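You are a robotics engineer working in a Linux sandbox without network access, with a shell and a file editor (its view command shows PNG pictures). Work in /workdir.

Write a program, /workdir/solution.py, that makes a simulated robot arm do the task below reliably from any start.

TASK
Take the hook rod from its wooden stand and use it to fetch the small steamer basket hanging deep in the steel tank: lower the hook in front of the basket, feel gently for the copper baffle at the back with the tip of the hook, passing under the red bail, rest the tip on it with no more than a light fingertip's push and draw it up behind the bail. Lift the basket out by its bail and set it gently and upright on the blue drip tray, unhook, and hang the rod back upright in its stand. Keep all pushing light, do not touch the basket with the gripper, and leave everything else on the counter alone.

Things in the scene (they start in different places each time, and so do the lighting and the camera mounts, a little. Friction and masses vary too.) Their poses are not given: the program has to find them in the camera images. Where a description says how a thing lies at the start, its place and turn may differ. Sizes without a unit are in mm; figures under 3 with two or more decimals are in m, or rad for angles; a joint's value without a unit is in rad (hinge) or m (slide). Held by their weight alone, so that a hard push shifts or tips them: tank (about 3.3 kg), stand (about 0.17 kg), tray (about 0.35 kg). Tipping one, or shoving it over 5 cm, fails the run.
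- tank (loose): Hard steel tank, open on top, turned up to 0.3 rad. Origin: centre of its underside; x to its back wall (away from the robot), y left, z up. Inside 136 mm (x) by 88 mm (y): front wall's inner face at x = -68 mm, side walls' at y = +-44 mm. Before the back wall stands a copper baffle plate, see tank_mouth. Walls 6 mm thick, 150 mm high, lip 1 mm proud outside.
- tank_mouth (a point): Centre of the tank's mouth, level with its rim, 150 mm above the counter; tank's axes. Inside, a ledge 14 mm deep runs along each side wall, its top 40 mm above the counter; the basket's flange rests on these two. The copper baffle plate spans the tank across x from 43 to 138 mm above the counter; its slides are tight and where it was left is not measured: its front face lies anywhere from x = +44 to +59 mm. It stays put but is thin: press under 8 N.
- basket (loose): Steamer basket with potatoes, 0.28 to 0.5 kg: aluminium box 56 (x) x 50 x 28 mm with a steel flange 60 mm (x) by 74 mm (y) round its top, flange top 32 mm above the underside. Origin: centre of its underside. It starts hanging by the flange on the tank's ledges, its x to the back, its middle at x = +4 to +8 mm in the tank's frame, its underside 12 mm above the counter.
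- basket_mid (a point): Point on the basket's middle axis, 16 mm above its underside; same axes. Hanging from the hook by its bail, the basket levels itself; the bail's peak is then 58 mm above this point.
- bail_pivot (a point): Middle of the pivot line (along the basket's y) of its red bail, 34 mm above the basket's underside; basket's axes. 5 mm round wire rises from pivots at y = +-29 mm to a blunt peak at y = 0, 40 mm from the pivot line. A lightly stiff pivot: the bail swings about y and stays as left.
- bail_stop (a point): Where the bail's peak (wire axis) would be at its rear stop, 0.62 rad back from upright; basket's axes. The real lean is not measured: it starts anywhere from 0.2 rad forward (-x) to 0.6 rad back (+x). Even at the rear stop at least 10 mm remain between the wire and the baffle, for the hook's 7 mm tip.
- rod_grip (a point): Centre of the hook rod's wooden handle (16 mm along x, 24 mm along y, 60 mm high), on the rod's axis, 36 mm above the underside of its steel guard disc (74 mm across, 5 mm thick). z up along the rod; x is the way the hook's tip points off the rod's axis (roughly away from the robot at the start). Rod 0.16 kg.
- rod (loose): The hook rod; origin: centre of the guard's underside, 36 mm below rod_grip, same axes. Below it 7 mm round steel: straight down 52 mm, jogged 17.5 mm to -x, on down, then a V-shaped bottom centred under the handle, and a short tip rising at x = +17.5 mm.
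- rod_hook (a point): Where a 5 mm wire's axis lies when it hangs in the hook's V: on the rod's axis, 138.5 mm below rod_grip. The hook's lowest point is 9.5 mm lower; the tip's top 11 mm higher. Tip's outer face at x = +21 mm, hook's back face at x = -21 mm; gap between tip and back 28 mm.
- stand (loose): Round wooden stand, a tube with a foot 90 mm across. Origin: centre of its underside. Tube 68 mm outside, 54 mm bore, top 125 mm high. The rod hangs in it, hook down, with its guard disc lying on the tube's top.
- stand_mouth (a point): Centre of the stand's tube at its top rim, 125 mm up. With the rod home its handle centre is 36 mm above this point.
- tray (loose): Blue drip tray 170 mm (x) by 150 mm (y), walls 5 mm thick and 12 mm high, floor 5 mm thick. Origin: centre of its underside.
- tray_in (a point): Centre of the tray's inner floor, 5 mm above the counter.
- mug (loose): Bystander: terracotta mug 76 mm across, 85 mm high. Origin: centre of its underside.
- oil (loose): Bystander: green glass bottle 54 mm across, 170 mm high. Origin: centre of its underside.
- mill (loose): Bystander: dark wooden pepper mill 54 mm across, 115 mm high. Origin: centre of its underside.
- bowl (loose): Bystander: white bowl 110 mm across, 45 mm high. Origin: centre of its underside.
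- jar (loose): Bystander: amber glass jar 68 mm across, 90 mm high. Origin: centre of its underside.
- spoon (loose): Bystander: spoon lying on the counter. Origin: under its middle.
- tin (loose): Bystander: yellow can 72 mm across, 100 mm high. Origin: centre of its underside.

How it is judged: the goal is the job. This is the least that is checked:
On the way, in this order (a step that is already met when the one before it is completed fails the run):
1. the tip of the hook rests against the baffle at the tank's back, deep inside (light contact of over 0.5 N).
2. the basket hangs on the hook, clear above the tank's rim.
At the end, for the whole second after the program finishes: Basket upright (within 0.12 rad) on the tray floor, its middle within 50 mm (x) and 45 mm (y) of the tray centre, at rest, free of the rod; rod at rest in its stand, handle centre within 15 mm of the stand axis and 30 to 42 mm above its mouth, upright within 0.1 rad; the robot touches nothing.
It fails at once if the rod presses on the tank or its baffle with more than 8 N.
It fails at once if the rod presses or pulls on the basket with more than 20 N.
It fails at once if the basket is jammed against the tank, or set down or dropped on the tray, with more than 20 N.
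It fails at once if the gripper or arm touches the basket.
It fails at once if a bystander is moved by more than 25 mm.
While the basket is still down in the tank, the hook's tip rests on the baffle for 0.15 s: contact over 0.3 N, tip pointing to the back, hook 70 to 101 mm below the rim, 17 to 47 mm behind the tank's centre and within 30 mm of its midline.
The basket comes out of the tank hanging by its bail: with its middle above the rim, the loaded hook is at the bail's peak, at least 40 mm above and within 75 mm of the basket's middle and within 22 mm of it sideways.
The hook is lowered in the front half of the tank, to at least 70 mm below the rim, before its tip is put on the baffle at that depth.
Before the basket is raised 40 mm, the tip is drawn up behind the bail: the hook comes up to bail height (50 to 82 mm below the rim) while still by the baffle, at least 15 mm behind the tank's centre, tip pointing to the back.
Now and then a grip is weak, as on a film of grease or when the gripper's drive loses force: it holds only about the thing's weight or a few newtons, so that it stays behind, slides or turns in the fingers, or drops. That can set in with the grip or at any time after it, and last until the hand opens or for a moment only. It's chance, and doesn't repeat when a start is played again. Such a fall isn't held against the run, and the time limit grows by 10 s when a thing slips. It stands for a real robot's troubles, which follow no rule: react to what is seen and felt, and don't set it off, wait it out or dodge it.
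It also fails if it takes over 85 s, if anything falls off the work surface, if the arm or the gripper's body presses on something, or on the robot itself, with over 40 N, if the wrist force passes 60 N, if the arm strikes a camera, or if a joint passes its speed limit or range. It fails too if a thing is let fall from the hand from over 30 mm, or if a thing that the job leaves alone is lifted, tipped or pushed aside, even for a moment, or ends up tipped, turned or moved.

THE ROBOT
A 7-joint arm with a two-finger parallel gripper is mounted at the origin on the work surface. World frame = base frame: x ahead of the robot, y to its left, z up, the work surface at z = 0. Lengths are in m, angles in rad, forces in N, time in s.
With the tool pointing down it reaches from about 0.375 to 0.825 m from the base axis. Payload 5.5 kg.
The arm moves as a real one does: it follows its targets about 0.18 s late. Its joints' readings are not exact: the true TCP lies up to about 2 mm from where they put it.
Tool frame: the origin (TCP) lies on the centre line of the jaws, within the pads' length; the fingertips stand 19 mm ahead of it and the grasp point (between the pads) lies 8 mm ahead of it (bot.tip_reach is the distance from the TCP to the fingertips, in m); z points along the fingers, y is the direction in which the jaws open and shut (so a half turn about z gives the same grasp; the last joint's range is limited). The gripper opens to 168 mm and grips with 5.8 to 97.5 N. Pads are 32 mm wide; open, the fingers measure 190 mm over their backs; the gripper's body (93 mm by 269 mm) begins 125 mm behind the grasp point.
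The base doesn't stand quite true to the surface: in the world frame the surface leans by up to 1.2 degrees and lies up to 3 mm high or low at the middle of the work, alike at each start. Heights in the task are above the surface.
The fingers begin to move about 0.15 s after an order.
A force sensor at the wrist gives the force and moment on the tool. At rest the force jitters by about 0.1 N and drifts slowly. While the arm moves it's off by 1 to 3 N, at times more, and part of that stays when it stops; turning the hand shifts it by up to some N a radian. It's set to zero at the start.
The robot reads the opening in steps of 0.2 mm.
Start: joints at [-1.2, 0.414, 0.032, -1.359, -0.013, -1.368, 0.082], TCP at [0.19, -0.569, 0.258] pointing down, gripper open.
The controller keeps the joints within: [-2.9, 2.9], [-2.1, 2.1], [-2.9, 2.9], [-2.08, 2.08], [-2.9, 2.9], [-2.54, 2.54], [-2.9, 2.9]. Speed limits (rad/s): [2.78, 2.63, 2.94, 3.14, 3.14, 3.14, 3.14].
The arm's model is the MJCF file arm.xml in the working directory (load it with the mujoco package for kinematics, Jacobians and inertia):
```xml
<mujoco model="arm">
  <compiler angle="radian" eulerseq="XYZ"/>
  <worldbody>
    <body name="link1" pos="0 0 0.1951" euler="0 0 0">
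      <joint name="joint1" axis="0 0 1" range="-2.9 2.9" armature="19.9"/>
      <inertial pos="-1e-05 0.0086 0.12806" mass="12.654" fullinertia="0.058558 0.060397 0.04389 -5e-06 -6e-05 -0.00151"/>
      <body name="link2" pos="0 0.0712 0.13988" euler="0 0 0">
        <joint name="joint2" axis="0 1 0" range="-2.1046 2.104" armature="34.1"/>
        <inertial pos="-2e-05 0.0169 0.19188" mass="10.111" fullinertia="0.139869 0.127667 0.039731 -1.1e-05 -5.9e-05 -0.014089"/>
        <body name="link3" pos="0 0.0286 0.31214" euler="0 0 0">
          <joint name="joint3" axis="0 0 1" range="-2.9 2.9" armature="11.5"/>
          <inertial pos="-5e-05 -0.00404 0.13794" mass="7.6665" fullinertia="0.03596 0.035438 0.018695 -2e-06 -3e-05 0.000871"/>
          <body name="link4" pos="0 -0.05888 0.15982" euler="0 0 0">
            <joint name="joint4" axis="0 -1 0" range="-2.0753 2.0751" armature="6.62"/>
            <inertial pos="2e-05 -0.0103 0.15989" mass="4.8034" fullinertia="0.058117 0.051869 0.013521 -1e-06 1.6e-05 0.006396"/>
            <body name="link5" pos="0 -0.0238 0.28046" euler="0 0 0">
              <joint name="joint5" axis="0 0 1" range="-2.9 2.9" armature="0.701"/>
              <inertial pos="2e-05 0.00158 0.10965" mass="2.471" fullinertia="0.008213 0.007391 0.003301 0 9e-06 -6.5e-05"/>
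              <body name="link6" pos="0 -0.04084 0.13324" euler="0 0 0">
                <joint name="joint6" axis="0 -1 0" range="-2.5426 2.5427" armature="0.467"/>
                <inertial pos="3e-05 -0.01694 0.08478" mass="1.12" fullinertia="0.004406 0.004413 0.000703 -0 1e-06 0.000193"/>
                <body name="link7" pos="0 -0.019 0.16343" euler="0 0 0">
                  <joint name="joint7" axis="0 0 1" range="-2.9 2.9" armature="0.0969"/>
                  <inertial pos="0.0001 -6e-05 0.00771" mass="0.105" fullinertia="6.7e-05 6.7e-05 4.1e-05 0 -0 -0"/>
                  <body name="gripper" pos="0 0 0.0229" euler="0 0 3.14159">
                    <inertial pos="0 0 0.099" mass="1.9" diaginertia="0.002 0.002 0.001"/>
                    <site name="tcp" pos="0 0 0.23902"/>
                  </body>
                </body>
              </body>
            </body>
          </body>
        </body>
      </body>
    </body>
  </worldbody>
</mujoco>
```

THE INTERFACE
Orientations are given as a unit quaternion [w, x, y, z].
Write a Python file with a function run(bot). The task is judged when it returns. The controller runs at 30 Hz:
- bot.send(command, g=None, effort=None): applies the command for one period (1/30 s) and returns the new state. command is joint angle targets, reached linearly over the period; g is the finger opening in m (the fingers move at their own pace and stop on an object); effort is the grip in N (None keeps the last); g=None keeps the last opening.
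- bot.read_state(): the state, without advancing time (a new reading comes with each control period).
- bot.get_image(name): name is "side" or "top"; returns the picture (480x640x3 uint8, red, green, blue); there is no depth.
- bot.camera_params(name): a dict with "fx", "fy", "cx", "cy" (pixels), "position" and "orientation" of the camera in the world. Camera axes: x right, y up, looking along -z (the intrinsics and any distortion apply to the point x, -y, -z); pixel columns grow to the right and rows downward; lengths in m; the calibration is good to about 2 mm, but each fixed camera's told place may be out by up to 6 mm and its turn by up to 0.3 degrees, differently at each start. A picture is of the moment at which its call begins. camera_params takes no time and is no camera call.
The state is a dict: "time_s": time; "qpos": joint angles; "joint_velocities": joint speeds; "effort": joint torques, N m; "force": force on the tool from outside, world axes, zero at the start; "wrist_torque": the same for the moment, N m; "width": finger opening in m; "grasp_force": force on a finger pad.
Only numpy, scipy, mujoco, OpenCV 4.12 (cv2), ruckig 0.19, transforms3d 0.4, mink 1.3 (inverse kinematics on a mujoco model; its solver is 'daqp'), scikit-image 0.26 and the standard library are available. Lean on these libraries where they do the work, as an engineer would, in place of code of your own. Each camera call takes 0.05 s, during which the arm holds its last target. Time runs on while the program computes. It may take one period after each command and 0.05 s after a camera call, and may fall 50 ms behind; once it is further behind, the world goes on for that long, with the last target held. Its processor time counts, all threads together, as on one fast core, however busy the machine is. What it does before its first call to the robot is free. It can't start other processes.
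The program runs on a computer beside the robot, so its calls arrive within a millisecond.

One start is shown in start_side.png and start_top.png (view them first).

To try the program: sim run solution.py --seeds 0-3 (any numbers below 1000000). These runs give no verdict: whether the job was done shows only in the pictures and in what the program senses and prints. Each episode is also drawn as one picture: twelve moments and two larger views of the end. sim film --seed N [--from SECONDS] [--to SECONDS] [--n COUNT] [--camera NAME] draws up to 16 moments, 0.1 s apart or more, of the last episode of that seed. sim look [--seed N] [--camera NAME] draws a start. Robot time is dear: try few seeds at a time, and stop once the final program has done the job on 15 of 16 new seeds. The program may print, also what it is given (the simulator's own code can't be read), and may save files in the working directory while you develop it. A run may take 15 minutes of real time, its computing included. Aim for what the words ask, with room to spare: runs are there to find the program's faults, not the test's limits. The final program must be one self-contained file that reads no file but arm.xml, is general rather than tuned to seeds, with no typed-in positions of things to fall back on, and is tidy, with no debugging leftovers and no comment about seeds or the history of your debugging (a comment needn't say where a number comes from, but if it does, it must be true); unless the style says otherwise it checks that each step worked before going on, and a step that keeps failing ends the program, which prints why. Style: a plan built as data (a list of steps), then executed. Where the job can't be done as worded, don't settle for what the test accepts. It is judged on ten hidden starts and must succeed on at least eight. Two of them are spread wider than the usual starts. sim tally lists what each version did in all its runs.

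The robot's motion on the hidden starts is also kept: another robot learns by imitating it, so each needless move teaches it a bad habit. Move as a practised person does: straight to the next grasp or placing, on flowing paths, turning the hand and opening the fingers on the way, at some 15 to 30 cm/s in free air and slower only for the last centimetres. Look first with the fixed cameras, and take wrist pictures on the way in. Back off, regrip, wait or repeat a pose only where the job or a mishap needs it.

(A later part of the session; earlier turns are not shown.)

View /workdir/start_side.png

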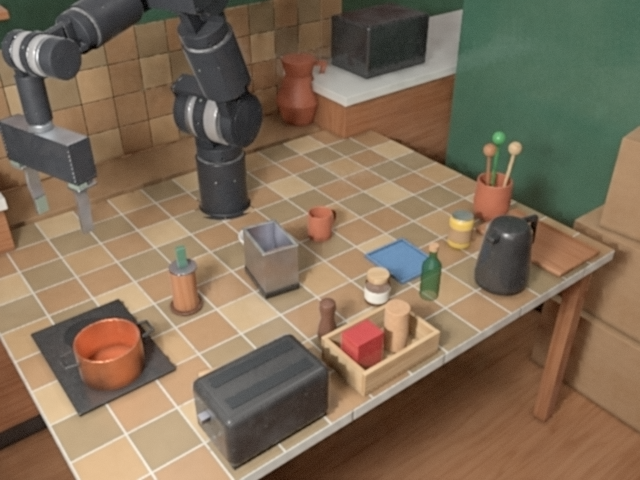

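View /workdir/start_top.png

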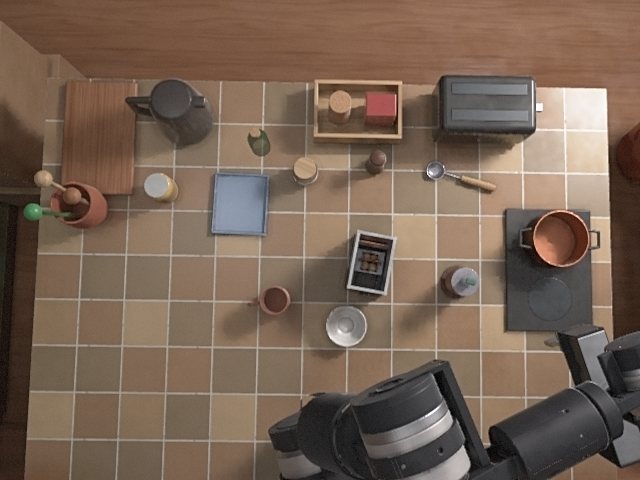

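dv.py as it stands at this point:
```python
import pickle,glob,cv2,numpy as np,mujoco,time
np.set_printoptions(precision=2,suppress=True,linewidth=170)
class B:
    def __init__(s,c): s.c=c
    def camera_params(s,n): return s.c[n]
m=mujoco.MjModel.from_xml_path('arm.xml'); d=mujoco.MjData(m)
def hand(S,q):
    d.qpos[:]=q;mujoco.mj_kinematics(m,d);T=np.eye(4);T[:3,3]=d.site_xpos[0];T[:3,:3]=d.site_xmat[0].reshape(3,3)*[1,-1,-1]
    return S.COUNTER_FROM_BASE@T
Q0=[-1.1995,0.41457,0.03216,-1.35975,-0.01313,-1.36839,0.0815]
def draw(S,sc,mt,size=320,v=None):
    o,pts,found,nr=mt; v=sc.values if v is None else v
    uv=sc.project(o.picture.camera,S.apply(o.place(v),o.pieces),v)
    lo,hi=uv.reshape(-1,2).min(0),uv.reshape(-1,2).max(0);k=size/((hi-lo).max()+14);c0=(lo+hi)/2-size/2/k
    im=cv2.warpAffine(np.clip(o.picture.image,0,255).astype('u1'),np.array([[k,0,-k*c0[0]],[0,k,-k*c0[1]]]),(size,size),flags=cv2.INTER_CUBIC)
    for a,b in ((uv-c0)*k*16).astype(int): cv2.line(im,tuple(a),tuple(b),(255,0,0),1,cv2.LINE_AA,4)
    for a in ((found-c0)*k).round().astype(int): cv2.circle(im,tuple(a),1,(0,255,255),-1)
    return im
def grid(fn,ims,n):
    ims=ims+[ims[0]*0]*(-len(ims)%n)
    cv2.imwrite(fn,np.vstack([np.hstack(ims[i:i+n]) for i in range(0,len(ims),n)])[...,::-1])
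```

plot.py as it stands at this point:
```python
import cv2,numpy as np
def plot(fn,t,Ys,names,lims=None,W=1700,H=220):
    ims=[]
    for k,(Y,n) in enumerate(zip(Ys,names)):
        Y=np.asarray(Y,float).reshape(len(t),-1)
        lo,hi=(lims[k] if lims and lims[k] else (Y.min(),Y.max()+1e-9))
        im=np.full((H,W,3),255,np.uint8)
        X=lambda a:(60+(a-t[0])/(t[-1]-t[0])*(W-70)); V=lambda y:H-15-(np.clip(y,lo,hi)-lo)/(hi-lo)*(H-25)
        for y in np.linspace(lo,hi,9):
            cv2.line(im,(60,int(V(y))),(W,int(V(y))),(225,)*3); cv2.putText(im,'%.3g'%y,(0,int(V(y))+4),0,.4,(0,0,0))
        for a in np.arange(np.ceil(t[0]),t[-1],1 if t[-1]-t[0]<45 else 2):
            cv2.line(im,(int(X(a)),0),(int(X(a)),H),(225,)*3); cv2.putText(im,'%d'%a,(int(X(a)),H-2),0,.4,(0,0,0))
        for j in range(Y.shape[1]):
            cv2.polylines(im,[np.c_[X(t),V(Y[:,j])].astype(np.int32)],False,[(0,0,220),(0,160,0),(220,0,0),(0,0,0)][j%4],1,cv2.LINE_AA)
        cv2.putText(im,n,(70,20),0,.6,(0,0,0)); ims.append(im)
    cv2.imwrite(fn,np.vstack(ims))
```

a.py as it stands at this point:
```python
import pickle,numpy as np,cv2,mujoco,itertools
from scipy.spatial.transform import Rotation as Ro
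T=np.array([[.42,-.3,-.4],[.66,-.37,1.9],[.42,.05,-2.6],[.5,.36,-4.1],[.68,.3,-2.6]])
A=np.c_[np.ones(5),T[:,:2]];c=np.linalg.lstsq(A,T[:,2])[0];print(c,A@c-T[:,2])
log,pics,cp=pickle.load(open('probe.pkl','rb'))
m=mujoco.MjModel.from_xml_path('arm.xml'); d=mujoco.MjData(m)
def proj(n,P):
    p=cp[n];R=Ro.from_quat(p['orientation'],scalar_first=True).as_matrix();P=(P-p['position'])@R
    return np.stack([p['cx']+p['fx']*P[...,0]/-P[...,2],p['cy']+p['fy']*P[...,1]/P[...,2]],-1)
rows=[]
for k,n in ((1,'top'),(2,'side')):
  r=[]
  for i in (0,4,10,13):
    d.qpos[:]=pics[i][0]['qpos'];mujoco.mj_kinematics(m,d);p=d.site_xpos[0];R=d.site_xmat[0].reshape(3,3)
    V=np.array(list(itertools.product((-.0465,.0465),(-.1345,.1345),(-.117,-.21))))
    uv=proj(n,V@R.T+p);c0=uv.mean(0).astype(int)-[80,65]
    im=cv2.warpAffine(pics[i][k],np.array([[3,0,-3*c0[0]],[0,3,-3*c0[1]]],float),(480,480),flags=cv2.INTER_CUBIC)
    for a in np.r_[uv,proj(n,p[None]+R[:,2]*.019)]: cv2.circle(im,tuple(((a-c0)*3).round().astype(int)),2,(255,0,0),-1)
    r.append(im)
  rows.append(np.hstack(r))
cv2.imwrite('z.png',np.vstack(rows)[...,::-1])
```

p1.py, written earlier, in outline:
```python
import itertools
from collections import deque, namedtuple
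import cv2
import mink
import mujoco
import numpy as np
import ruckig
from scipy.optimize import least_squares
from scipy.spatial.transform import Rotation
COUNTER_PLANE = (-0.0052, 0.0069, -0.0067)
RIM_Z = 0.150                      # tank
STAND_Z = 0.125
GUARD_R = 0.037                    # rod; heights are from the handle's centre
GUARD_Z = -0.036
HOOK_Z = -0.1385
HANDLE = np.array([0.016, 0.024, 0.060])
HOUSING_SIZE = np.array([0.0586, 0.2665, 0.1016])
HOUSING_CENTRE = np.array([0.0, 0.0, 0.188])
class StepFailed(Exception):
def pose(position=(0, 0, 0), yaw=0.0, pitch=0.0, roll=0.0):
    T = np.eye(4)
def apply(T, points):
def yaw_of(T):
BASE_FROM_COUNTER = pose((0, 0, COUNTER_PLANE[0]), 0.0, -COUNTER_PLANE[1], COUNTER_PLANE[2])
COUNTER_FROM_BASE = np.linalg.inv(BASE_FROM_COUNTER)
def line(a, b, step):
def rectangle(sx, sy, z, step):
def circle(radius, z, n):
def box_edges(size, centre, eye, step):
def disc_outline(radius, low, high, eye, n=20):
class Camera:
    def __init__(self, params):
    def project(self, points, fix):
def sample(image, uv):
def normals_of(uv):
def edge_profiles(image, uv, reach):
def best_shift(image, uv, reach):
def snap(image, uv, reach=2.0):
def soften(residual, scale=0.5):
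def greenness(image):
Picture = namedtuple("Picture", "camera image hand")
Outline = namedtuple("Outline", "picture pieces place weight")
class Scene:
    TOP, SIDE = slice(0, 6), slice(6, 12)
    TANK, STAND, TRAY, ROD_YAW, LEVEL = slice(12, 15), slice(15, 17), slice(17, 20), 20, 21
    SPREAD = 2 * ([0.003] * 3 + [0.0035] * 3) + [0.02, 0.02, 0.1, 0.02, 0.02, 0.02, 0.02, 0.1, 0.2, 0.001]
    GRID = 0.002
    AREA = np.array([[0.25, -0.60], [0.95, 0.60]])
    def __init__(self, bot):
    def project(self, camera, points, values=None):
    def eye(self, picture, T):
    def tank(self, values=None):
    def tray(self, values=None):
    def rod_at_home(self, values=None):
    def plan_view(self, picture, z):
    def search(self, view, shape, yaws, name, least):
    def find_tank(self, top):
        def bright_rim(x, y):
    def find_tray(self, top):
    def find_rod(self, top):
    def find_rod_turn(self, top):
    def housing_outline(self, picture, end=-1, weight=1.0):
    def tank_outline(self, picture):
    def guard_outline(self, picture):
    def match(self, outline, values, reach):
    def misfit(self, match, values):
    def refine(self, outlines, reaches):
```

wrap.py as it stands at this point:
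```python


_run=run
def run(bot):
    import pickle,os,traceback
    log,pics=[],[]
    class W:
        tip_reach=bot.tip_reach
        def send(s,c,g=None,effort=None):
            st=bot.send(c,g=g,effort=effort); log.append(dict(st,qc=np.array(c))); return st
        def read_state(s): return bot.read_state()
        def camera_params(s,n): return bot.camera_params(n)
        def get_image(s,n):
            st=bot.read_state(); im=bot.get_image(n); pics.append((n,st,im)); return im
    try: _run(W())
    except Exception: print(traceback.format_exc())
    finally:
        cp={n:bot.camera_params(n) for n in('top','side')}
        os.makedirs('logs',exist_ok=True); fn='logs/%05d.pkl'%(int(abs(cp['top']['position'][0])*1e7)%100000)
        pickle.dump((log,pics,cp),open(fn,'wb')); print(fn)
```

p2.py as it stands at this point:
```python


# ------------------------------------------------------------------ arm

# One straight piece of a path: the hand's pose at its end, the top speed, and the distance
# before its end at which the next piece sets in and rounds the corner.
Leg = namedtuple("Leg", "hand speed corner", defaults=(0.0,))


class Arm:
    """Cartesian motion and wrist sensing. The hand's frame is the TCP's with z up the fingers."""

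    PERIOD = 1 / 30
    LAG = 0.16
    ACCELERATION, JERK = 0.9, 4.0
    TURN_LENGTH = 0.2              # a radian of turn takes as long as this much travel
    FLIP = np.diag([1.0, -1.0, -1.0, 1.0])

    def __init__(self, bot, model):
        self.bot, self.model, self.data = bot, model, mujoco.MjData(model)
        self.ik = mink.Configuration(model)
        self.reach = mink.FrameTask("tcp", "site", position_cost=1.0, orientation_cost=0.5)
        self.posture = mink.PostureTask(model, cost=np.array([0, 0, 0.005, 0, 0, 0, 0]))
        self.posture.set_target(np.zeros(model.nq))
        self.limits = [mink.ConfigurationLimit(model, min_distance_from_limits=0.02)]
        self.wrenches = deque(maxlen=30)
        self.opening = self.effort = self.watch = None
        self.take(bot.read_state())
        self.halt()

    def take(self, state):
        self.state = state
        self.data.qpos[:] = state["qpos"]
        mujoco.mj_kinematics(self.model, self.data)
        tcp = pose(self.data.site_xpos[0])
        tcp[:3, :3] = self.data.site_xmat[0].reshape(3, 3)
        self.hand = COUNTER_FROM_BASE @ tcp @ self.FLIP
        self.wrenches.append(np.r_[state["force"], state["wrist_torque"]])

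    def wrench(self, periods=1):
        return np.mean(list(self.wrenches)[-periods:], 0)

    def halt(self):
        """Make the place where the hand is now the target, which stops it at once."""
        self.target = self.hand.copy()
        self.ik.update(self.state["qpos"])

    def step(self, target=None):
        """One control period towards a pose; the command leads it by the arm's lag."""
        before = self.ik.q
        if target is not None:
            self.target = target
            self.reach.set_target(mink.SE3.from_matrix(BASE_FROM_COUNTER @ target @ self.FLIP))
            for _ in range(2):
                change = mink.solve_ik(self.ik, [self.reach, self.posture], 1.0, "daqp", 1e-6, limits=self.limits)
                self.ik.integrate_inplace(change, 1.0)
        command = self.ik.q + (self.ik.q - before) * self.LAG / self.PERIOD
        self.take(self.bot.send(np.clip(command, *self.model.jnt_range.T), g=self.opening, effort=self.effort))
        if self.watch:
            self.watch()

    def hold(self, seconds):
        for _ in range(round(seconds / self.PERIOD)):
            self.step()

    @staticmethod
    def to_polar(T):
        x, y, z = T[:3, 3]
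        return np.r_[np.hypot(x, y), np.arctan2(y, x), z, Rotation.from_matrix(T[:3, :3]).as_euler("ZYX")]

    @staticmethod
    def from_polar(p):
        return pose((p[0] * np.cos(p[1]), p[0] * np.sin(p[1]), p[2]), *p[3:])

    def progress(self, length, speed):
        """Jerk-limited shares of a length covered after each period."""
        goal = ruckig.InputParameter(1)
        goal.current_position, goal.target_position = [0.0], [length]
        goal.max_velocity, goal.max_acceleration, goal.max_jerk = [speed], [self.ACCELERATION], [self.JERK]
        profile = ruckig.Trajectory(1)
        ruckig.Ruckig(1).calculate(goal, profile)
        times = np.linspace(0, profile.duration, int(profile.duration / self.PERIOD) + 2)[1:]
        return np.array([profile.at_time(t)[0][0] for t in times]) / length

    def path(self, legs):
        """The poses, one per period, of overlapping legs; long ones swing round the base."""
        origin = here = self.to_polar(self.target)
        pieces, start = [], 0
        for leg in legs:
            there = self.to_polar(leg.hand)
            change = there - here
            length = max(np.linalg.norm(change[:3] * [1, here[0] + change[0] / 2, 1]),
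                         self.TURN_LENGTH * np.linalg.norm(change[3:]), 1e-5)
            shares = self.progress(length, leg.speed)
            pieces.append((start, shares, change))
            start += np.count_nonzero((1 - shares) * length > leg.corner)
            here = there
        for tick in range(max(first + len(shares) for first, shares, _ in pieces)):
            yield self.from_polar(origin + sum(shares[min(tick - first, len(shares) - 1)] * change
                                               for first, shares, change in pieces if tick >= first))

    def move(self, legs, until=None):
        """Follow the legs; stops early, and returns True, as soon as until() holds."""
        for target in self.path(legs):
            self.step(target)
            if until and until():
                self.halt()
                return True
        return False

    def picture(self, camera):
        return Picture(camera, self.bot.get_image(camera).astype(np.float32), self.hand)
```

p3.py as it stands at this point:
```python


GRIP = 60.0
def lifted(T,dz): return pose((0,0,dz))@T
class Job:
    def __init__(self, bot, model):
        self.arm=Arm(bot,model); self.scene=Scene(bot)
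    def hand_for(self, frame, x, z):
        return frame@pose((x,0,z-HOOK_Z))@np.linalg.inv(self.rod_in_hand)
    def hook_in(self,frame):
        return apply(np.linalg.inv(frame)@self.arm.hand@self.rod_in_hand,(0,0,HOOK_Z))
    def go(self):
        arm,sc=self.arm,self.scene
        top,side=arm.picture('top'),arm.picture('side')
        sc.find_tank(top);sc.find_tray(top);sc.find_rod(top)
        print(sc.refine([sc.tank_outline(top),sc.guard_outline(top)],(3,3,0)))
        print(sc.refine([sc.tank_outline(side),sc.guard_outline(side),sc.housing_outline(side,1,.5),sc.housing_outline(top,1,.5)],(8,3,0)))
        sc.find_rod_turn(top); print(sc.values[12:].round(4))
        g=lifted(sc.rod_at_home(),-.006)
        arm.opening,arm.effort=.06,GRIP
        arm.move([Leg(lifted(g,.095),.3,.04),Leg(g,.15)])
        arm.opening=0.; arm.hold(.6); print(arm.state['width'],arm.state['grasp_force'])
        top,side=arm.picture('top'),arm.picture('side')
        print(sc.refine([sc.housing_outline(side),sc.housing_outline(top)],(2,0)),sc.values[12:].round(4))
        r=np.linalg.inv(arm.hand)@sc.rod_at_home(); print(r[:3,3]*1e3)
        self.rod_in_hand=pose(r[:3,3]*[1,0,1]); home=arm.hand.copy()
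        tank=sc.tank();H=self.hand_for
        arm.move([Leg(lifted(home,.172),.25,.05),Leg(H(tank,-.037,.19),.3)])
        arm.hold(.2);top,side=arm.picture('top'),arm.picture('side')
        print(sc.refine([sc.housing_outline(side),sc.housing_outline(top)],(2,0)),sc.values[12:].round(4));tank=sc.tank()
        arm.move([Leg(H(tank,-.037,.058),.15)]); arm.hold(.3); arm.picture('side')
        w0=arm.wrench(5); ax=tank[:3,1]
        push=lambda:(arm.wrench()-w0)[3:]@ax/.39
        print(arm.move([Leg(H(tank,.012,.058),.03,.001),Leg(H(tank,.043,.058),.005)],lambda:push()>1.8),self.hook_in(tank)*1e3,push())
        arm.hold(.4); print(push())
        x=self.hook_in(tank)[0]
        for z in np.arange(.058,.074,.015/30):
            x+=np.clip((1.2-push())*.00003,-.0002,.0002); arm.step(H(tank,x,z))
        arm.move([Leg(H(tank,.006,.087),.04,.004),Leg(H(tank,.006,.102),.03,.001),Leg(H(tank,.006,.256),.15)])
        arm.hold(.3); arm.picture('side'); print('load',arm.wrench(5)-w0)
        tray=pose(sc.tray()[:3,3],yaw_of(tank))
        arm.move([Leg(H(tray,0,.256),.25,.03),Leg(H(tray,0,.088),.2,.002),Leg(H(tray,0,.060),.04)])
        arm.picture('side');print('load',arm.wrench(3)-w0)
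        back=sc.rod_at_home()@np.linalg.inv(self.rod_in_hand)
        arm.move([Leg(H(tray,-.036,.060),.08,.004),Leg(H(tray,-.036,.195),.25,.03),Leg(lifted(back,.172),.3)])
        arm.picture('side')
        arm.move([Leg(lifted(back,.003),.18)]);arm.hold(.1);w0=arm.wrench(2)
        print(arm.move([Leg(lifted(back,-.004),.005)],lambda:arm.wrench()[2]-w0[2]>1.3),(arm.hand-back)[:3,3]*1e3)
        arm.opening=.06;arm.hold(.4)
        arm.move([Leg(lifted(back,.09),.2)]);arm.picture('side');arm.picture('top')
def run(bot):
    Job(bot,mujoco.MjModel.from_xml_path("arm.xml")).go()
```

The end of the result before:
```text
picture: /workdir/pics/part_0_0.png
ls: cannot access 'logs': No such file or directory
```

```bash
cd /workdir; cat > a.py <<'E'
from dv import *
from plot import plot
from scipy.signal import lsim
from scipy.optimize import least_squares
log,pics,cp=pickle.load(open('probe.pkl','rb'))
q=np.array([s['qpos'] for s in log]);c=np.array([s['qc'] for s in log]);t=np.array([s['time_s'] for s in log]);v=np.array([s['joint_velocities'] for s in log])
P=np.array([s['p'] for s in log]);C=np.array([s['cmd'] for s in log])
for i in np.where((t>3.9)&(t<5.9))[0]: print(round(t[i],2),C[i,2]*1e3,(P[i]*1e3),(c[i]-q[i])*1e3,'|',(c[i]-q[i]-v[i]*.175)*1e3)
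E
python a.py | cut -c1-220
```

```text
3.93 299.31798518518514 [ 419.97 -300.01  300.  ] [-0.01  0.24  0.12 -1.36 -0.08  1.61  0.01] | [-0.04  0.25  0.23 -1.47 -0.07  1.55 -0.21]
3.97 298.43935595183655 [ 419.97 -300.02  300.  ] [ 0.01  0.56  0.13 -3.12 -0.08  3.68  0.01] | [ 0.05  0.71  0.21 -3.12 -0.16  4.04  0.34]
4.0 297.059137326627 [ 419.97 -300.02  299.99] [-0.    1.04  0.14 -5.87 -0.09  6.93  0.01] | [-0.12  1.11  0.06 -5.61  0.    6.51 -0.28]
4.03 295.09997037037033 [ 419.96 -300.01  299.96] [ 0.    1.72  0.13 -9.75 -0.09 11.56  0.02] | [-0.05  1.34 -0.06 -9.65 -0.15 11.77  0.04]
4.07 292.5019081237616 [ 419.97 -300.01  299.9 ] [ -0.     2.61   0.13 -14.88  -0.09  17.68   0.01] | [ -0.05   1.96  -0.28 -14.9   -0.1   17.75  -0.  ]
4.1 289.221420637098 [ 419.94 -300.    299.77] [  0.     3.71   0.13 -21.23  -0.08  25.38   0.01] | [ -0.25   2.56   0.2  -19.77  -0.06  25.09  -0.18]
4.13 285.2304 [ 420.01 -300.04  299.24] [ -0.01   5.06   0.13 -28.06  -0.09  33.53   0.01] | [ -0.25   3.09   0.03 -19.78  -0.14  19.11  -0.  ]
4.17 280.5151653711324 [ 420.45 -300.31  298.  ] [ -0.     6.66   0.13 -34.63  -0.08  40.51   0.01] | [  0.01   3.6    0.1  -17.28  -0.1   13.41  -0.08]
4.2 275.0754680079256 [ 420.83 -300.53  295.95] [ -0.     8.49   0.13 -40.75  -0.07  47.34   0.  ] | [ -0.19   3.7   -0.01 -15.07   0.09  13.07  -0.03]
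4.23 268.9234962962963 [ 420.95 -300.61  293.11] [  0.01  10.53   0.13 -46.42  -0.08  54.61   0.01] | [ -0.13   4.24   0.29 -12.34  -0.08  13.86   0.25]
4.27 262.08288078036884 [ 420.89 -300.57  289.53] [ -0.    12.8    0.13 -51.73  -0.08  62.22   0.01] | [ -0.01   4.64  -0.12 -10.72   0.    14.36  -0.24]
4.3 254.5876991921963 [ 420.76 -300.49  285.24] [ -0.    15.28   0.13 -56.71  -0.09  69.95   0.01] | [ 0.    5.46  0.2  -9.7  -0.01 14.63 -0.05]
4.33 246.48148148148147 [ 420.6  -300.39  280.32] [ -0.    17.99   0.13 -61.41  -0.08  77.75   0.01] | [ 0.04  5.86  0.18 -9.41  0.13 15.7   0.01]
4.37 237.81621484529796 [ 420.45 -300.31  274.84] [ -0.    20.94   0.13 -65.88  -0.08  85.6    0.01] | [ 0.26  6.38  0.24 -9.93 -0.22 16.81 -0.07]
4.4 228.6513487578113 [ 420.4  -300.27  268.83] [ -0.01  24.13   0.13 -70.03  -0.08  93.15   0.  ] | [ 0.03  7.12  0.31 -9.79 -0.65 16.28  0.15]
4.43 219.05279999999996 [ 420.42 -300.29  262.26] [ -0.    27.55   0.12 -73.65  -0.07 100.21   0.01] | [ 0.02  7.27  0.25 -9.26 -0.28 15.54 -0.12]
4.47 209.0919576893766 [ 420.5  -300.32  255.11] [ -0.01  31.15   0.12 -76.58  -0.09 106.65   0.01] | [ 0.    8.06 -0.07 -7.85 -0.24 14.68  0.03]
4.5 198.84468830970886 [ 420.56 -300.37  247.38] [ -0.    34.86   0.12 -78.72  -0.08 112.42   0.01] | [-0.1   8.82  0.22 -6.51 -0.07 13.79  0.05]
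4.53 188.3903407407407 [ 420.62 -300.41  239.11] [  0.    38.61   0.12 -80.02  -0.09 117.42   0.01] | [ 0.32  9.13  0.14 -5.18 -0.09 12.64  0.08]
4.57 177.8107512879134 [ 420.65 -300.42  230.33] [ -0.01  42.32   0.13 -80.45  -0.08 121.6    0.01] | [-0.03  9.    0.12 -3.1  -0.22 11.16 -0.12]
4.6 167.1892487120866 [ 420.65 -300.43  221.1 ] [ -0.    45.89   0.13 -80.08  -0.08 124.89   0.01] | [-0.01  8.63  0.22 -1.63 -0.07 10.31 -0.11]
4.63 156.60965925925925 [ 420.63 -300.41  211.49] [  0.    49.24   0.12 -78.91  -0.08 127.24   0.01] | [-0.01  8.52  0.17 -0.16 -0.33  8.57 -0.11]
4.67 146.1553116902911 [ 420.6  -300.4   201.58] [  0.    52.29   0.13 -77.06  -0.08 128.63   0.01] | [ 0.11  8.06  0.15  1.55 -0.03  7.01  0.3 ]
4.7 135.90804231062342 [ 420.56 -300.37  191.44] [  0.    54.92   0.12 -74.56  -0.08 129.01   0.01] | [ 0.11  7.58  0.05  3.35 -0.07  5.42 -0.06]
4.73 125.94720000000004 [ 420.49 -300.33  181.14] [ -0.    57.08   0.12 -71.5   -0.08 128.41   0.  ] | [-0.03  6.41  0.14  4.11 -0.12  3.41  0.1 ]
4.77 116.34865124218871 [ 420.4  -300.28  170.76] [ -0.01  58.67   0.13 -67.96  -0.08 126.81   0.01] | [-0.13  5.29  0.04  4.91 -0.12  1.93 -0.12]
4.8 107.18378515470204 [ 420.31 -300.22  160.39] [ -0.    59.63   0.11 -64.05  -0.08 124.24   0.  ] | [-0.06  3.78  0.04  5.9   0.05  0.14  0.01]
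4.83 98.51851851851856 [ 420.18 -300.15  150.1 ] [ -0.    59.92   0.12 -59.82  -0.08 120.73   0.01] | [-0.09  2.43  0.33  6.93  0.07 -1.18 -0.18]
4.87 90.41230080780377 [ 420.04 -300.07  139.98] [  0.01  59.5    0.12 -55.4   -0.08 116.33   0.  ] | [ 0.02  1.    0.15  7.48 -0.01 -2.88 -0.05]
4.9 82.91711921963119 [ 419.89 -299.97  130.1 ] [ -0.01  58.36   0.11 -50.84  -0.07 111.12   0.01] | [ 0.13 -1.03  0.05  7.7  -0.37 -4.28  0.07]
4.93 76.0765037037038 [ 419.71 -299.87  120.53] [  0.    56.5    0.11 -46.22  -0.08 105.16   0.01] | [ 0.12 -2.74  0.19  7.86  0.32 -5.51 -0.18]
4.97 69.92453199207426 [ 419.54 -299.76  111.36] [  0.    53.95   0.1  -41.64  -0.07  98.52   0.  ] | [ 0.04 -4.3   0.34  8.23  0.01 -6.75  0.16]
5.0 64.48483462886742 [ 419.34 -299.65  102.63] [  0.    50.74   0.11 -37.13  -0.08  91.33   0.01] | [ 0.03 -6.41  0.24  8.37  0.14 -8.    0.09]
5.03 59.76959999999981 [ 419.15 -299.53   94.43] [  0.01  46.96   0.1  -32.75  -0.08  83.67   0.01] | [-0.19 -7.84  0.    8.34  0.08 -9.14 -0.12]
5.07 55.778579362901816 [ 418.95 -299.41   86.79] [  0.    42.68   0.1  -28.55  -0.07  75.69   0.01] | [  0.1   -9.08   0.1    7.77  -0.23 -10.    -0.2 ]
5.1 52.498091876238355 [ 418.76 -299.3    79.77] [  0.    38.01   0.1  -24.55  -0.07  67.5    0.01] | [  0.01 -10.48   0.07   7.43  -0.16 -10.42  -0.04]
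5.13 49.90002962962953 [ 418.58 -299.19   73.39] [ -0.01  33.07   0.1  -20.8   -0.07  59.23   0.  ] | [  0.07 -11.25   0.03   6.79  -0.23 -10.8    0.14]
5.17 47.940862673372834 [ 418.41 -299.1    67.7 ] [  0.    28.     0.1  -17.31  -0.08  51.06   0.01] | [  0.06 -11.83   0.2    6.63   0.21 -10.92   0.18]
5.2 46.56064404816329 [ 418.27 -299.     62.7 ] [ -0.    22.95   0.09 -14.09  -0.08  43.1    0.01] | [  0.07 -12.07  -0.02   6.35  -0.06 -11.    -0.08]
5.23 45.682014814814764 [ 418.16 -298.95   58.4 ] [  0.    18.07   0.11 -11.19  -0.07  35.52   0.01] | [  0.06 -12.07  -0.01   5.51  -0.12 -11.09  -0.01]
5.27 45.20920908398107 [ 418.18 -298.96   54.83] [ 0.01 13.58  0.1  -8.65 -0.07 28.35  0.01] | [ -0.26 -11.07   0.09   4.68   0.08 -11.44  -0.07]
5.3 45.02705904587722 [ 418.31 -299.04   51.99] [ 0.    9.69  0.1  -6.5  -0.08 21.88  0.01] | [ -0.25  -9.42   0.29   3.98  -0.2  -10.93  -0.14]
5.33 44.999999999999986 [ 418.52 -299.16   49.84] [-0.    6.58  0.1  -4.8  -0.07 16.41  0.01] | [-0.08 -7.67  0.27  2.77 -0.37 -9.2   0.12]
5.37 44.999999999999986 [ 418.79 -299.32   48.32] [ 0.01  4.36  0.09 -3.55 -0.07 12.11  0.  ] | [ 0.3  -4.62  0.39  2.02 -0.03 -7.37  0.2 ]
5.4 44.999999999999986 [ 419.08 -299.49   47.32] [ 0.01  2.94  0.09 -2.66 -0.07  8.88  0.01] | [-0.22 -2.76  0.07  1.01  0.15 -5.72  0.04]
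5.43 44.999999999999986 [ 419.4  -299.69   46.74] [ 0.01  2.17  0.09 -2.07 -0.07  6.48  0.01] | [ 0.08 -0.63  0.22  0.47 -0.16 -4.39  0.18]
5.47 44.999999999999986 [ 419.72 -299.87   46.45] [ 0.    1.84  0.09 -1.67 -0.08  4.72  0.  ] | [-0.19  0.89  0.06 -0.11 -0.01 -3.14  0.01]
5.5 44.999999999999986 [ 420.02 -300.05   46.35] [-0.    1.79  0.09 -1.41 -0.06  3.43  0.  ] | [-0.    1.95  0.08 -0.27  0.08 -2.62  0.08]
5.53 44.999999999999986 [ 420.24 -300.2    46.3 ] [ 0.    1.8   0.11 -1.22 -0.07  2.49  0.01] | [-0.09  2.06  0.08 -0.35 -0.14 -1.67 -0.26]
5.57 44.999999999999986 [ 420.4  -300.28   46.25] [-0.    1.79  0.1  -1.07 -0.07  1.83  0.01] | [ 0.15  2.14 -0.22 -0.15 -0.6  -1.23  0.1 ]
5.6 44.999999999999986 [ 420.48 -300.33   46.21] [ 0.    1.81  0.1  -0.92 -0.07  1.36  0.01] | [ 0.21  2.12  0.05 -0.15 -0.13 -0.74 -0.23]
5.63 44.999999999999986 [ 420.52 -300.36   46.17] [ 0.    1.8   0.1  -0.78 -0.07  1.01  0.01] | [-0.1   1.91  0.3  -0.06 -0.01 -0.29  0.08]
5.67 44.999999999999986 [ 420.53 -300.36   46.12] [ 0.    1.8   0.1  -0.65 -0.07  0.76  0.01] | [ 0.06  1.66  0.42  0.09 -0.07 -0.08 -0.09]
5.7 44.999999999999986 [ 420.53 -300.35   46.09] [-0.    1.8   0.09 -0.53 -0.07  0.58  0.01] | [-0.15  1.62  0.16 -0.03 -0.03 -0.03  0.03]
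5.73 44.999999999999986 [ 420.5  -300.34   46.03] [-0.    1.75  0.1  -0.43 -0.07  0.45  0.01] | [-0.11  1.03  0.09 -0.17 -0.05 -0.04  0.09]
5.77 44.999999999999986 [ 420.46 -300.32   45.94] [ 0.01  1.61  0.09 -0.36 -0.07  0.34  0.01] | [ 0.2   0.89  0.42 -0.42 -0.27  0.08 -0.01]
5.8 44.73333333333332 [ 420.4  -300.28   45.81] [ 0.    1.81  0.09 -0.49 -0.07  0.87  0.01] | [-0.03  0.75  0.16 -0.37 -0.16  0.46  0.06]
5.83 44.466666666666654 [ 420.34 -300.24   45.68] [ 0.    1.99  0.09 -0.63 -0.07  1.4   0.02] | [-0.3   0.43  0.13 -0.34 -0.15  0.98 -0.11]
5.87 44.19999999999999 [ 420.29 -300.22   45.54] [ 0.    2.15  0.1  -0.77 -0.07  1.85  0.  ] | [-0.14  0.71 -0.07 -0.18 -0.05  0.47  0.13]
```

```bash
cd /workdir; cat > a.py <<'E'
from dv import *
from scipy.signal import lsim,bilinear,lfilter
from scipy.optimize import least_squares
log,pics,cp=pickle.load(open('probe.pkl','rb'))
q=np.array([s['qpos'] for s in log]);c=np.array([s['qc'] for s in log]);t=np.array([s['time_s'] for s in log]);F=np.array([s['force'] for s in log])
np.set_printoptions(precision=4)
tt=np.arange(0,t[-1],.002)
kt=[];kc=[]
for i in range(len(t)):
    if i and t[i]-t[i-1]>.04: kt.append(t[i]-1/30);kc.append(c[i-1])
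    kt.append(t[i]);kc.append(c[i])
kt=np.array(kt);kc=np.array(kc)
for j in (0,1,3,5,6):
  for name,x0 in (('d+1',[.05,.12]),('d+2',[.03,.14,.005]),('d+2z',[.03,.2,.01,.05])):
    def sim(x):
        u=np.interp(tt-x[0],kt,kc[:,j])-kc[0,j]
        den=[x[2],x[1],1] if len(x)>2 else [x[1],1]; num=[x[3],1] if len(x)>3 else [1]
        return np.interp(t,tt,lfilter(*bilinear(num,den,500),u))+kc[0,j]-q[:,j]
    f=least_squares(sim,x0,x_scale=.01);print(j,name,f.x,np.std(f.fun)*1e3,abs(f.fun).max()*1e3)
E
python a.py
```

```text
0 d+1 [0.1103 0.0677] 1.5544167997854754 21.91549991420616
0 d+2 [0.0815 0.0964 0.0024] 1.5516843897125236 21.91549991420616
0 d+2z [0.0913 0.0978 0.0025 0.0112] 1.5516369790634756 21.91549991420616
1 d+1 [0.1327 0.0483] 1.4969884714003636 6.962547211022629
1 d+2 [0.1327 0.0483 0.    ] 1.4969884974395458 6.9624996741974865
1 d+2z [0.1465 0.2181 0.0056 0.1831] 1.4913423488436792 7.1469682390259415
3 d+1 [0.0901 0.0884] 1.4445093938270566 7.4913285711031286
3 d+2 [0.09   0.0886 0.    ] 1.44450781648754 7.4913285711031286
3 d+2z [0.1243 0.1322 0.0016 0.0772] 1.415940155861124 7.4913285711031286
5 d+1 [0.0764 0.106 ] 1.4376818967714047 6.599983061233994
5 d+2 [0.0764 0.106  0.    ] 1.4376819075221632 6.600060914756289
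5 d+2z [0.1301 0.1393 0.0001 0.086 ] 1.3818077069927706 6.0468935559081505
6 d+1 [0.0716 0.1061] 0.7151497010905024 10.210971350555347
6 d+2 [0.0633 0.1143 0.0009] 0.7151409058965658 10.210971350555347
6 d+2z [0.0702 0.2454 0.015  0.1381] 0.7149980599009704 10.210971350555347
scipy/optimize/_lsq/trf.py:527: RuntimeWarning: overflow encountered in dot
  cost_new = 0.5 * np.dot(f_new, f_new)
```

```bash
cd /workdir; cat > wrap.py <<'E'


_run=run
def run(bot):
    import pickle,os,traceback
    cp={n:bot.camera_params(n) for n in('top','side')}
    os.makedirs('logs',exist_ok=True); fn='logs/%05d.pkl'%(int(abs(cp['top']['position'][0])*1e7)%100000); print(fn)
    f=open(fn,'wb',buffering=0); put=lambda *a:f.write(pickle.dumps(a)); put('cp',cp)
    global NOW
    NOW=lambda:bot.read_state()['time_s']
    class W:
        tip_reach=bot.tip_reach
        def send(s,c,g=None,effort=None):
            st=bot.send(c,g=g,effort=effort); put('s',dict(st,qc=np.array(c))); return st
        def read_state(s): return bot.read_state()
        def camera_params(s,n): return bot.camera_params(n)
        def get_image(s,n):
            st=bot.read_state(); im=bot.get_image(n); put('p',(n,st,im)); return im
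    try: _run(W())
    except Exception: print(traceback.format_exc())
E
cat >> dv.py <<'E'
def load(fn):
    f=open(fn,'rb');L={'cp':[],'s':[],'p':[]}
    while 1:
        try:k,v=pickle.load(f)
        except Exception:break
        L[k].append(v)
    return L['s'],L['p'],L['cp'][0]
E
cat > sid.py <<'E'
def run(bot):
    arm=Arm(bot,mujoco.MjModel.from_xml_path("arm.xml"))
    P=lambda x,y,z:pose((x,y,z))
    arm.move([Leg(P(.55,-.2,.45),.3)]);arm.hold(1)
    for lag in (.16,.08,0):
        arm.LAG=lag
        arm.move([Leg(P(.55,-.2,.28),.18)]);arm.hold(1)
        arm.move([Leg(P(.55,-.2,.45),.25)]);arm.hold(1)
    arm.LAG=0
    arm.step(P(.553,-.2,.45));arm.hold(1)
    arm.move([Leg(P(.6,-.2,.45),.005)],lambda:arm.hand[0,3]>.558);arm.hold(1)
    arm.move([Leg(P(.65,-.2,.45),.03)],lambda:arm.hand[0,3]>.58);arm.hold(1)
E
cat p1.py p2.py sid.py wrap.py > dev.py; sim run dev.py --seeds 0
cat > a.py <<'E'
from dv import *
from plot import plot
import p1 as S
log,pics,cp=load(glob.glob('logs/*')[0])
t=np.array([s['time_s'] for s in log]);P=np.array([hand(S,s['qpos'])[:3,3] for s in log])*1e3;C=np.array([hand(S,s['qc'])[:3,3] for s in log])*1e3
k=t>2.5;t=t[k];P=P[k];C=C[k]
plot('z.png',t,[np.c_[P[:,2],C[:,2]],np.c_[P[:,2],C[:,2]],np.c_[P[:,2],C[:,2]],np.c_[P[:,0],C[:,0]],np.c_[P[:,0],C[:,0]],P[:,1]],'z z z x x y'.split(),[None,(272,288),(442,458),(546,562),(574,590),(-204,-196)])
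for i in range(len(t)):
    if t[i]>t[-1]-5.6 and abs(P[i,0]-P[i-1,0])+abs(C[i,0]-P[i,0])>.04: print('%.2f %.2f %.2f'%(t[i],C[i,0],P[i,0]),end=' | ')
E
python a.py
```

View /workdir/z.png

```text
seed 0: ran (23.87 s)
  peaks (forces smoothed over 0.04 s; joint_speed as a share of its limit): {'wrist_N': 2.75, 'joint_speed': 0.23}
  printed:
    logs/21591.pkl
seed 0 drawn, picture: /workdir/pics/film_17_0.png
1 run
17.00 550.00 549.66 | 17.03 550.00 549.67 | 17.07 550.00 549.67 | 17.10 550.00 549.68 | 17.13 550.00 549.71 | 17.17 550.00 549.75 | 17.20 550.00 549.79 | 17.23 550.00 549.83 | 17.27 550.00 549.86 | 17.30 553.00 549.89 | 17.33 553.00 549.92 | 17.37 553.00 550.08 | 17.40 553.00 550.52 | 17.43 553.00 551.18 | 17.47 553.00 551.85 | 17.50 553.00 552.38 | 17.53 553.00 552.73 | 17.57 553.00 552.91 | 17.60 553.00 552.98 | 17.67 553.00 552.97 | 17.70 553.00 552.96 | 17.73 553.00 552.96 | 17.77 553.00 552.97 | 18.37 553.15 553.03 | 18.40 553.32 553.04 | 18.43 553.49 553.05 | 18.47 553.65 553.10 | 18.50 553.82 553.17 | 18.53 553.98 553.29 | 18.57 554.15 553.35 | 18.60 554.31 553.34 | 18.63 554.48 553.41 | 18.67 554.64 553.53 | 18.70 554.81 553.70 | 18.73 554.98 553.88 | 18.77 555.14 554.08 | 18.80 555.31 554.28 | 18.83 555.47 554.48 | 18.87 555.64 554.67 | 18.90 555.80 554.86 | 18.93 555.97 555.04 | 18.97 556.13 555.22 | 19.00 556.30 555.39 | 19.03 556.47 555.57 | 19.07 556.63 555.74 | 19.10 556.80 555.91 | 19.13 556.96 556.08 | 19.17 557.13 556.24 | 19.20 557.29 556.40 | 19.23 557.46 556.57 | 19.27 557.62 556.74 | 19.30 557.79 556.89 | 19.33 557.96 557.07 | 19.37 558.12 557.23 | 19.40 558.29 557.39 | 19.43 558.45 557.56 | 19.47 558.62 557.73 | 19.50 558.78 557.89 | 19.53 558.95 558.05 | 19.57 558.05 558.22 | 19.60 558.05 558.39 | 19.63 558.05 558.50 | 19.67 558.05 558.51 | 19.70 558.05 558.51 | 19.73 558.05 558.51 | 19.77 558.05 558.51 | 19.80 558.05 558.50 | 19.83 558.05 558.51 | 19.87 558.05 558.51 | 19.90 558.05 558.51 | 19.93 558.05 558.51 | 19.97 558.05 558.51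 | 20.00 558.05 558.51 | 20.03 558.05 558.51 | 20.07 558.05 558.51 | 20.10 558.05 558.51 | 20.13 558.05 558.51 | 20.17 558.05 558.51 | 20.20 558.05 558.51 | 20.23 558.05 558.51 | 20.27 558.05 558.51 | 20.30 558.05 558.51 | 20.33 558.05 558.51 | 20.37 558.05 558.51 | 20.40 558.05 558.51 | 20.43 558.05 558.51 | 20.47 558.05 558.51 | 20.50 558.05 558.49 | 20.53 558.05 558.43 | 20.57 558.08 558.36 | 20.60 558.25 558.29 | 20.63 558.70 558.23 | 20.67 559.46 558.21 | 20.70 560.40 558.22 | 20.73 561.38 558.22 | 20.77 562.37 558.22 | 20.80 563.35 558.30 | 20.83 564.34 558.49 | 20.87 565.32 558.98 | 20.90 566.31 559.84 | 20.93 567.29 560.95 | 20.97 568.28 562.18 | 21.00 569.26 563.39 | 21.03 570.25 564.56 | 21.07 571.23 565.70 | 21.10 572.22 566.79 | 21.13 573.21 567.84 | 21.17 574.19 568.89 | 21.20 575.18 569.91 | 21.23 576.17 570.93 | 21.27 577.16 571.94 | 21.30 578.14 572.94 | 21.33 579.13 573.94 | 21.37 580.12 574.94 | 21.40 581.11 575.93 | 21.43 582.09 576.91 | 21.47 583.08 577.91 | 21.50 584.07 578.89 | 21.53 585.06 579.87 | 21.57 586.05 580.86 | 21.60 580.86 581.85 | 21.63 580.86 582.84 | 21.67 580.86 583.55 | 21.70 580.86 583.60 | 21.73 580.86 583.54 | 21.77 580.86 583.29 | 21.80 580.86 582.87 | 21.83 580.86 582.35 | 21.87 580.86 581.85 | 21.90 580.86 581.41 | 21.93 580.86 581.08 | 21.97 580.86 580.83 | 22.00 580.86 580.65 | 22.03 580.86 580.52 | 22.07 580.86 580.41 | 22.10 580.86 580.33 | 22.13 580.86 580.26 | 22.17 580.86 580.20 | 22.20 580.86 580.15 | 22.23 580.86 580.18 | 22.27 580.86 580.36 | 22.30 580.86 580.51 | 22.33 580.86 580.58 | 22.37 580.86 580.65 | 22.40 580.86 580.70 | 22.43 580.86 580.75 | 22.47 580.86 580.79 | 22.50 580.86 580.84 | 22.57 580.86 580.89 |
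```

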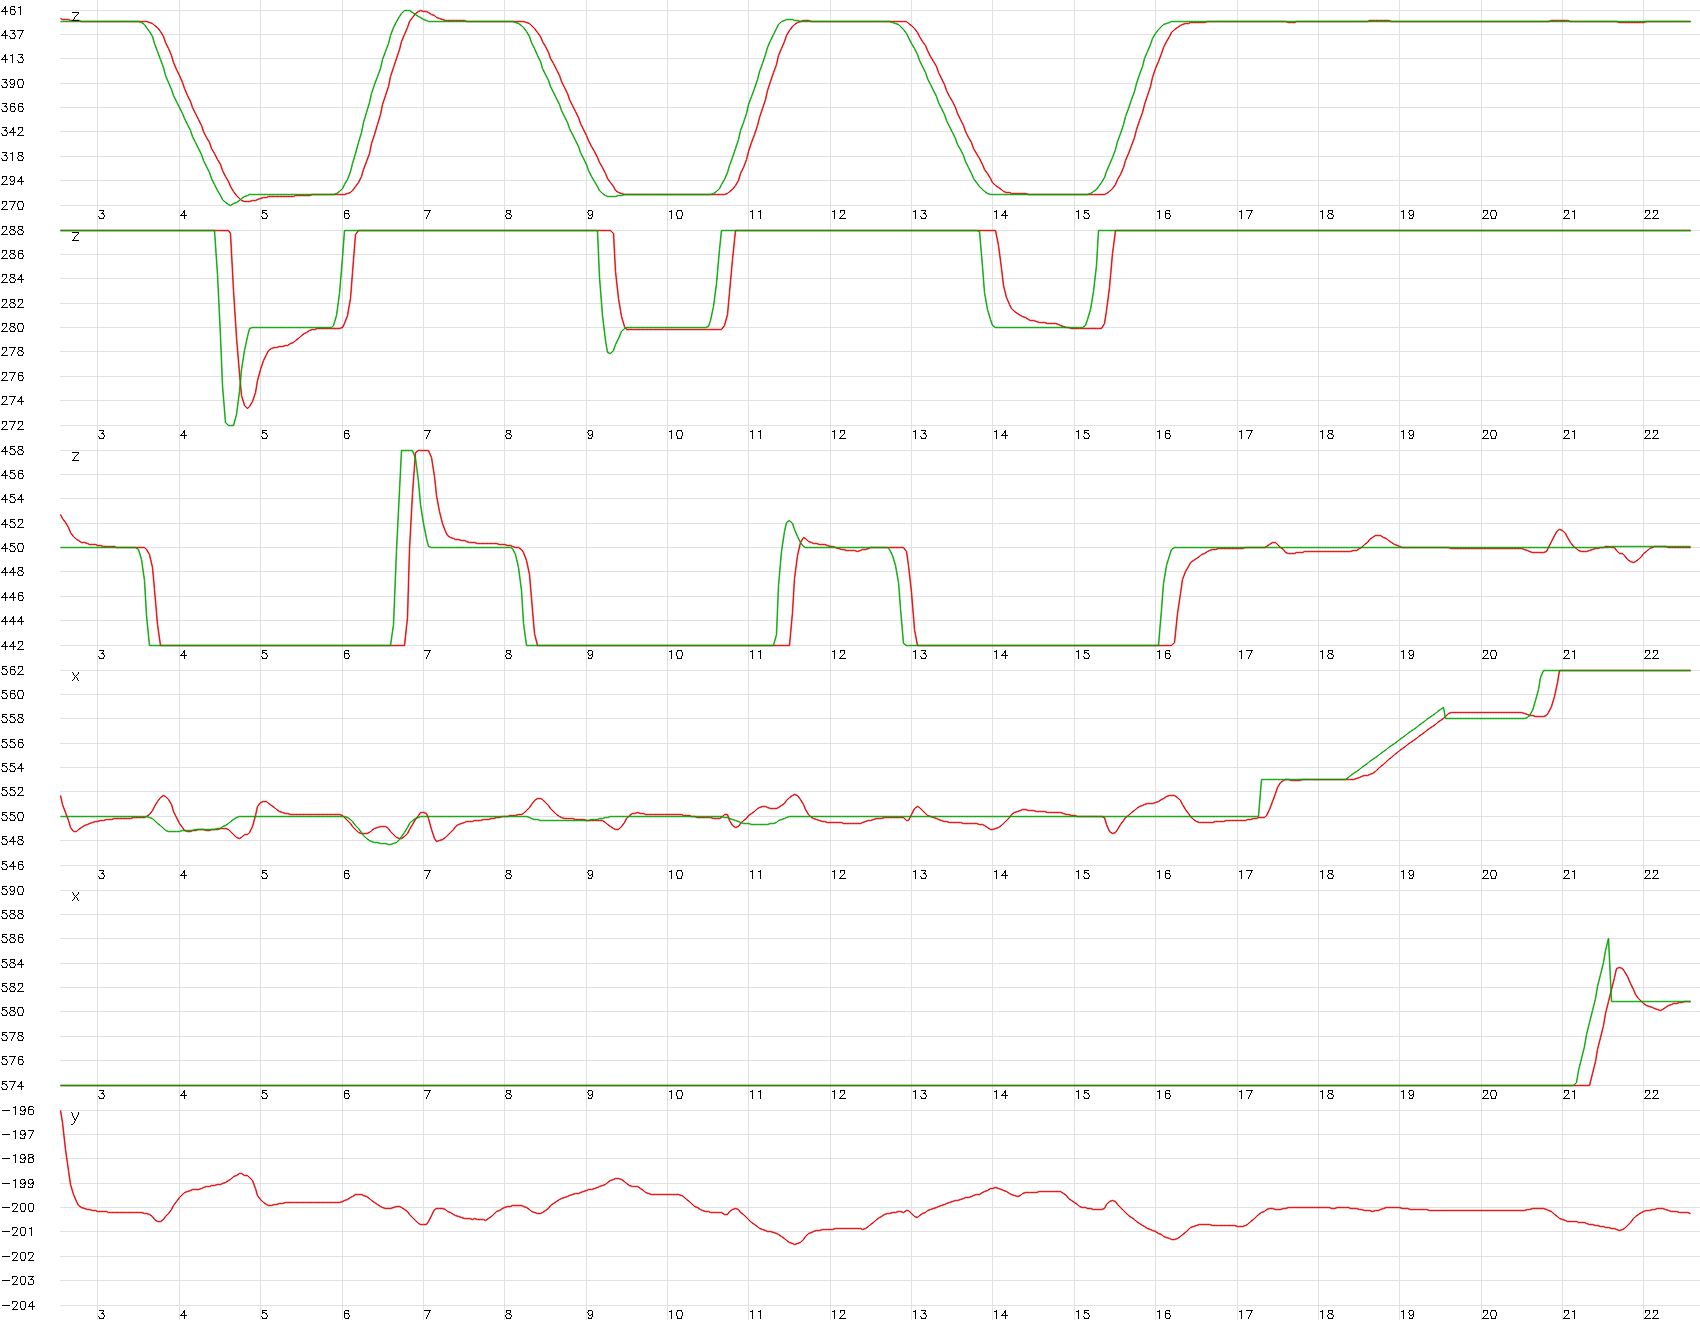

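```bash
cd /workdir; python - <<'E'
s=open('p2.py').read()
s=s.replace("    LAG = 0.16\n","    LAG = 0.2\n").replace('''        """One control period towards a pose; the command leads it by the arm's lag."""
        before = self.ik.q
''','''        """One control period towards a pose, or holding the last one."""
''').replace("        command = self.ik.q + (self.ik.q - before) * self.LAG / self.PERIOD\n","").replace("np.clip(command, *self.model.jnt_range.T)","self.ik.q")
open('p2.py','w').write(s)
s=open('p3.py').read()
s=s.replace("arm.opening=0.; arm.hold(.6)","arm.hold(.1);arm.opening=0.; arm.hold(.6)").replace("Leg(lifted(back,.003),.18)]);arm.hold(.1)","Leg(lifted(back,.003),.18)]);arm.hold(.25)")
s=s.replace("arm.picture('side');print('load',arm.wrench(3)","arm.hold(.2);arm.picture('side');print('load',arm.wrench(3)")
open('p3.py','w').write(s)
E
rm logs/*; cat p1.py p2.py p3.py wrap.py > dev.py; sim run dev.py --seeds 0-2
cat > pl.py <<'E'
from dv import *
from plot import plot
import p1 as S,sys
log,pics,cp=load(sys.argv[1])
a,b=(float(sys.argv[2]),float(sys.argv[3])) if len(sys.argv)>2 else (0,99)
log=[s for s in log if a<=s['time_s']<=b]
g=lambda k:np.array([s[k] for s in log])
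t=g('time_s');P=np.array([hand(S,s['qpos'])[:3,3] for s in log])*1e3
plot('z.png',t,[g('force'),g('wrist_torque'),P[:,:2]-P[0,:2],P[:,2],np.c_[np.minimum(g('width')*1e3,60),g('grasp_force')],np.linalg.norm(np.gradient(P,t,axis=0),axis=1)],['F','M','xy','z','w,f','speed'],[(-8,8),(-.4,1.2) if len(sys.argv)<5 else (-1.2,.4),None,None,(0,64),None],H=200)
E
```

```text
seed 0: stopped at 29.56 s: the force at the wrist passed 60 N (29.56 s, 0.18 s of it while the program computed)
  peaks (forces smoothed over 0.04 s; joint_speed as a share of its limit): {'wrist_N': 63.38, 'joint_speed': 0.19}
  printed:
    logs/21591.pkl
    [np.float64(1.0), np.float64(0.95)]
    [np.float64(0.7083333333333334), np.float64(0.6), np.float64(0.6944444444444444), np.float64(0.7333333333333333)]
    [ 5.371e-01  5.900e-03 -2.941e-01  5.513e-01 -2.306e-01  5.880e-01
      3.360e-01 -3.000e-01 -3.429e-01  2.000e-04]
    0.023919 12.334403246641159
    [np.float64(0.75), np.float64(0.7619047619047619)] [ 0.5372  0.0065 -0.2941  0.5515 -0.2301  0.588   0.336  -0.3    -0.3429
      0.0006]
    [-0.22794809  0.60807826  5.98411339]
    [np.float64(0.6527777777777778), np.float64(0.9047619047619048)] [ 0.5372  0.0065 -0.2938  0.5515 -0.2301  0.588   0.336  -0.3    -0.3429
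      0.0006]
    False [4.22771616e+01 3.60865965e-02 5.79919705e+01] 0.02368671540320193
    0.024590677095149834
    load [-0.13577529 -0.03407321 -0.18867438 -0.00047509  0.01386071  0.00025928]
    load [-0.03917368  0.23682619 -0.11139212  0.01412377  0.01326766 -0.0011767 ]
seed 1: ran (30.82 s, 0.18 s of it while the program computed)
  peaks (forces smoothed over 0.04 s; joint_speed as a share of its limit): {'wrist_N': 10.47, 'joint_speed': 0.18}
  printed:
    logs/16643.pkl
    [np.float64(0.8958333333333334), np.float64(0.8)]
    [np.float64(0.5972222222222222), np.float64(0.55), np.float64(0.6527777777777778), np.float64(0.4666666666666667)]
    [ 0.633  -0.0591  0.2651  0.617  -0.2079  0.456   0.148   0.      0.1319
     -0.    ]
    0.023718 59.99969959259033
    [np.float64(0.7083333333333334), np.float64(0.6190476190476191)] [ 6.337e-01 -6.040e-02  2.643e-01  6.176e-01 -2.092e-01  4.560e-01
      1.480e-01  0.000e+00  1.319e-01  1.000e-04]
    [ 0.39475553 -1.04151865  5.77625205]
    [np.float64(0.7638888888888888), np.float64(0.6666666666666666)] [ 6.337e-01 -6.020e-02  2.645e-01  6.176e-01 -2.091e-01  4.560e-01
      1.480e-01  0.000e+00  1.319e-01  2.000e-04]
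    True [33.97436036  0.1015989  57.90865462] 1.9592240141444874
    2.5686143534454215
    load [ 6.40220313e-02 -2.34230255e-03 -4.78458101e+00 -1.36101076e-03
      3.49408340e-02 -1.59143110e-03]
    load [ 0.05080098 -0.1290387  -0.27756967  0.00571803  0.01073739  0.0028604 ]
    True [ 0.07016727  0.13068447 -0.10011863]
seed 2: ran (31.98 s, 0.18 s of it while the program computed)
  peaks (forces smoothed over 0.04 s; joint_speed as a share of its limit): {'wrist_N': 10.38, 'joint_speed': 0.19}
  printed:
    logs/94726.pkl
    [np.float64(0.8541666666666666), np.float64(1.0)]
    [np.float64(0.5555555555555556), np.float64(0.65), np.float64(0.7222222222222222), np.float64(0.8333333333333334)]
    [ 4.948e-01  4.750e-02 -2.511e-01  5.492e-01 -3.231e-01  5.060e-01
      3.660e-01 -1.500e-01 -3.002e-01  3.000e-04]
    0.023718 60.000134110450745
    [np.float64(0.7638888888888888), np.float64(0.6666666666666666)] [ 0.4948  0.0459 -0.2507  0.549  -0.3245  0.506   0.366  -0.15   -0.3005
      0.0007]
    [ 0.08989634 -1.23401578  6.1052407 ]
    [np.float64(0.6388888888888888), np.float64(0.42857142857142855)] [ 0.4951  0.046  -0.2518  0.5491 -0.3245  0.506   0.366  -0.15   -0.3003
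      0.0008]
    True [31.30135999  0.20035297 57.8795862 ] 1.9458564172150699
    2.528616063524894
    load [ 1.18258553e-01  1.28085838e-01 -4.32423288e+00 -7.72393681e-03
      3.00834119e-03  3.75537111e-03]
    load [ 0.15728857 -0.06143138 -0.07552327  0.00166622  0.01742099  0.00456425]
    True [-0.04331873 -0.03160492 -0.09896273]
seed 0 drawn, picture: /workdir/pics/film_20_0.png
seed 1 drawn, picture: /workdir/pics/film_20_1.png
seed 2 drawn, picture: /workdir/pics/film_20_2.png
3 run
```

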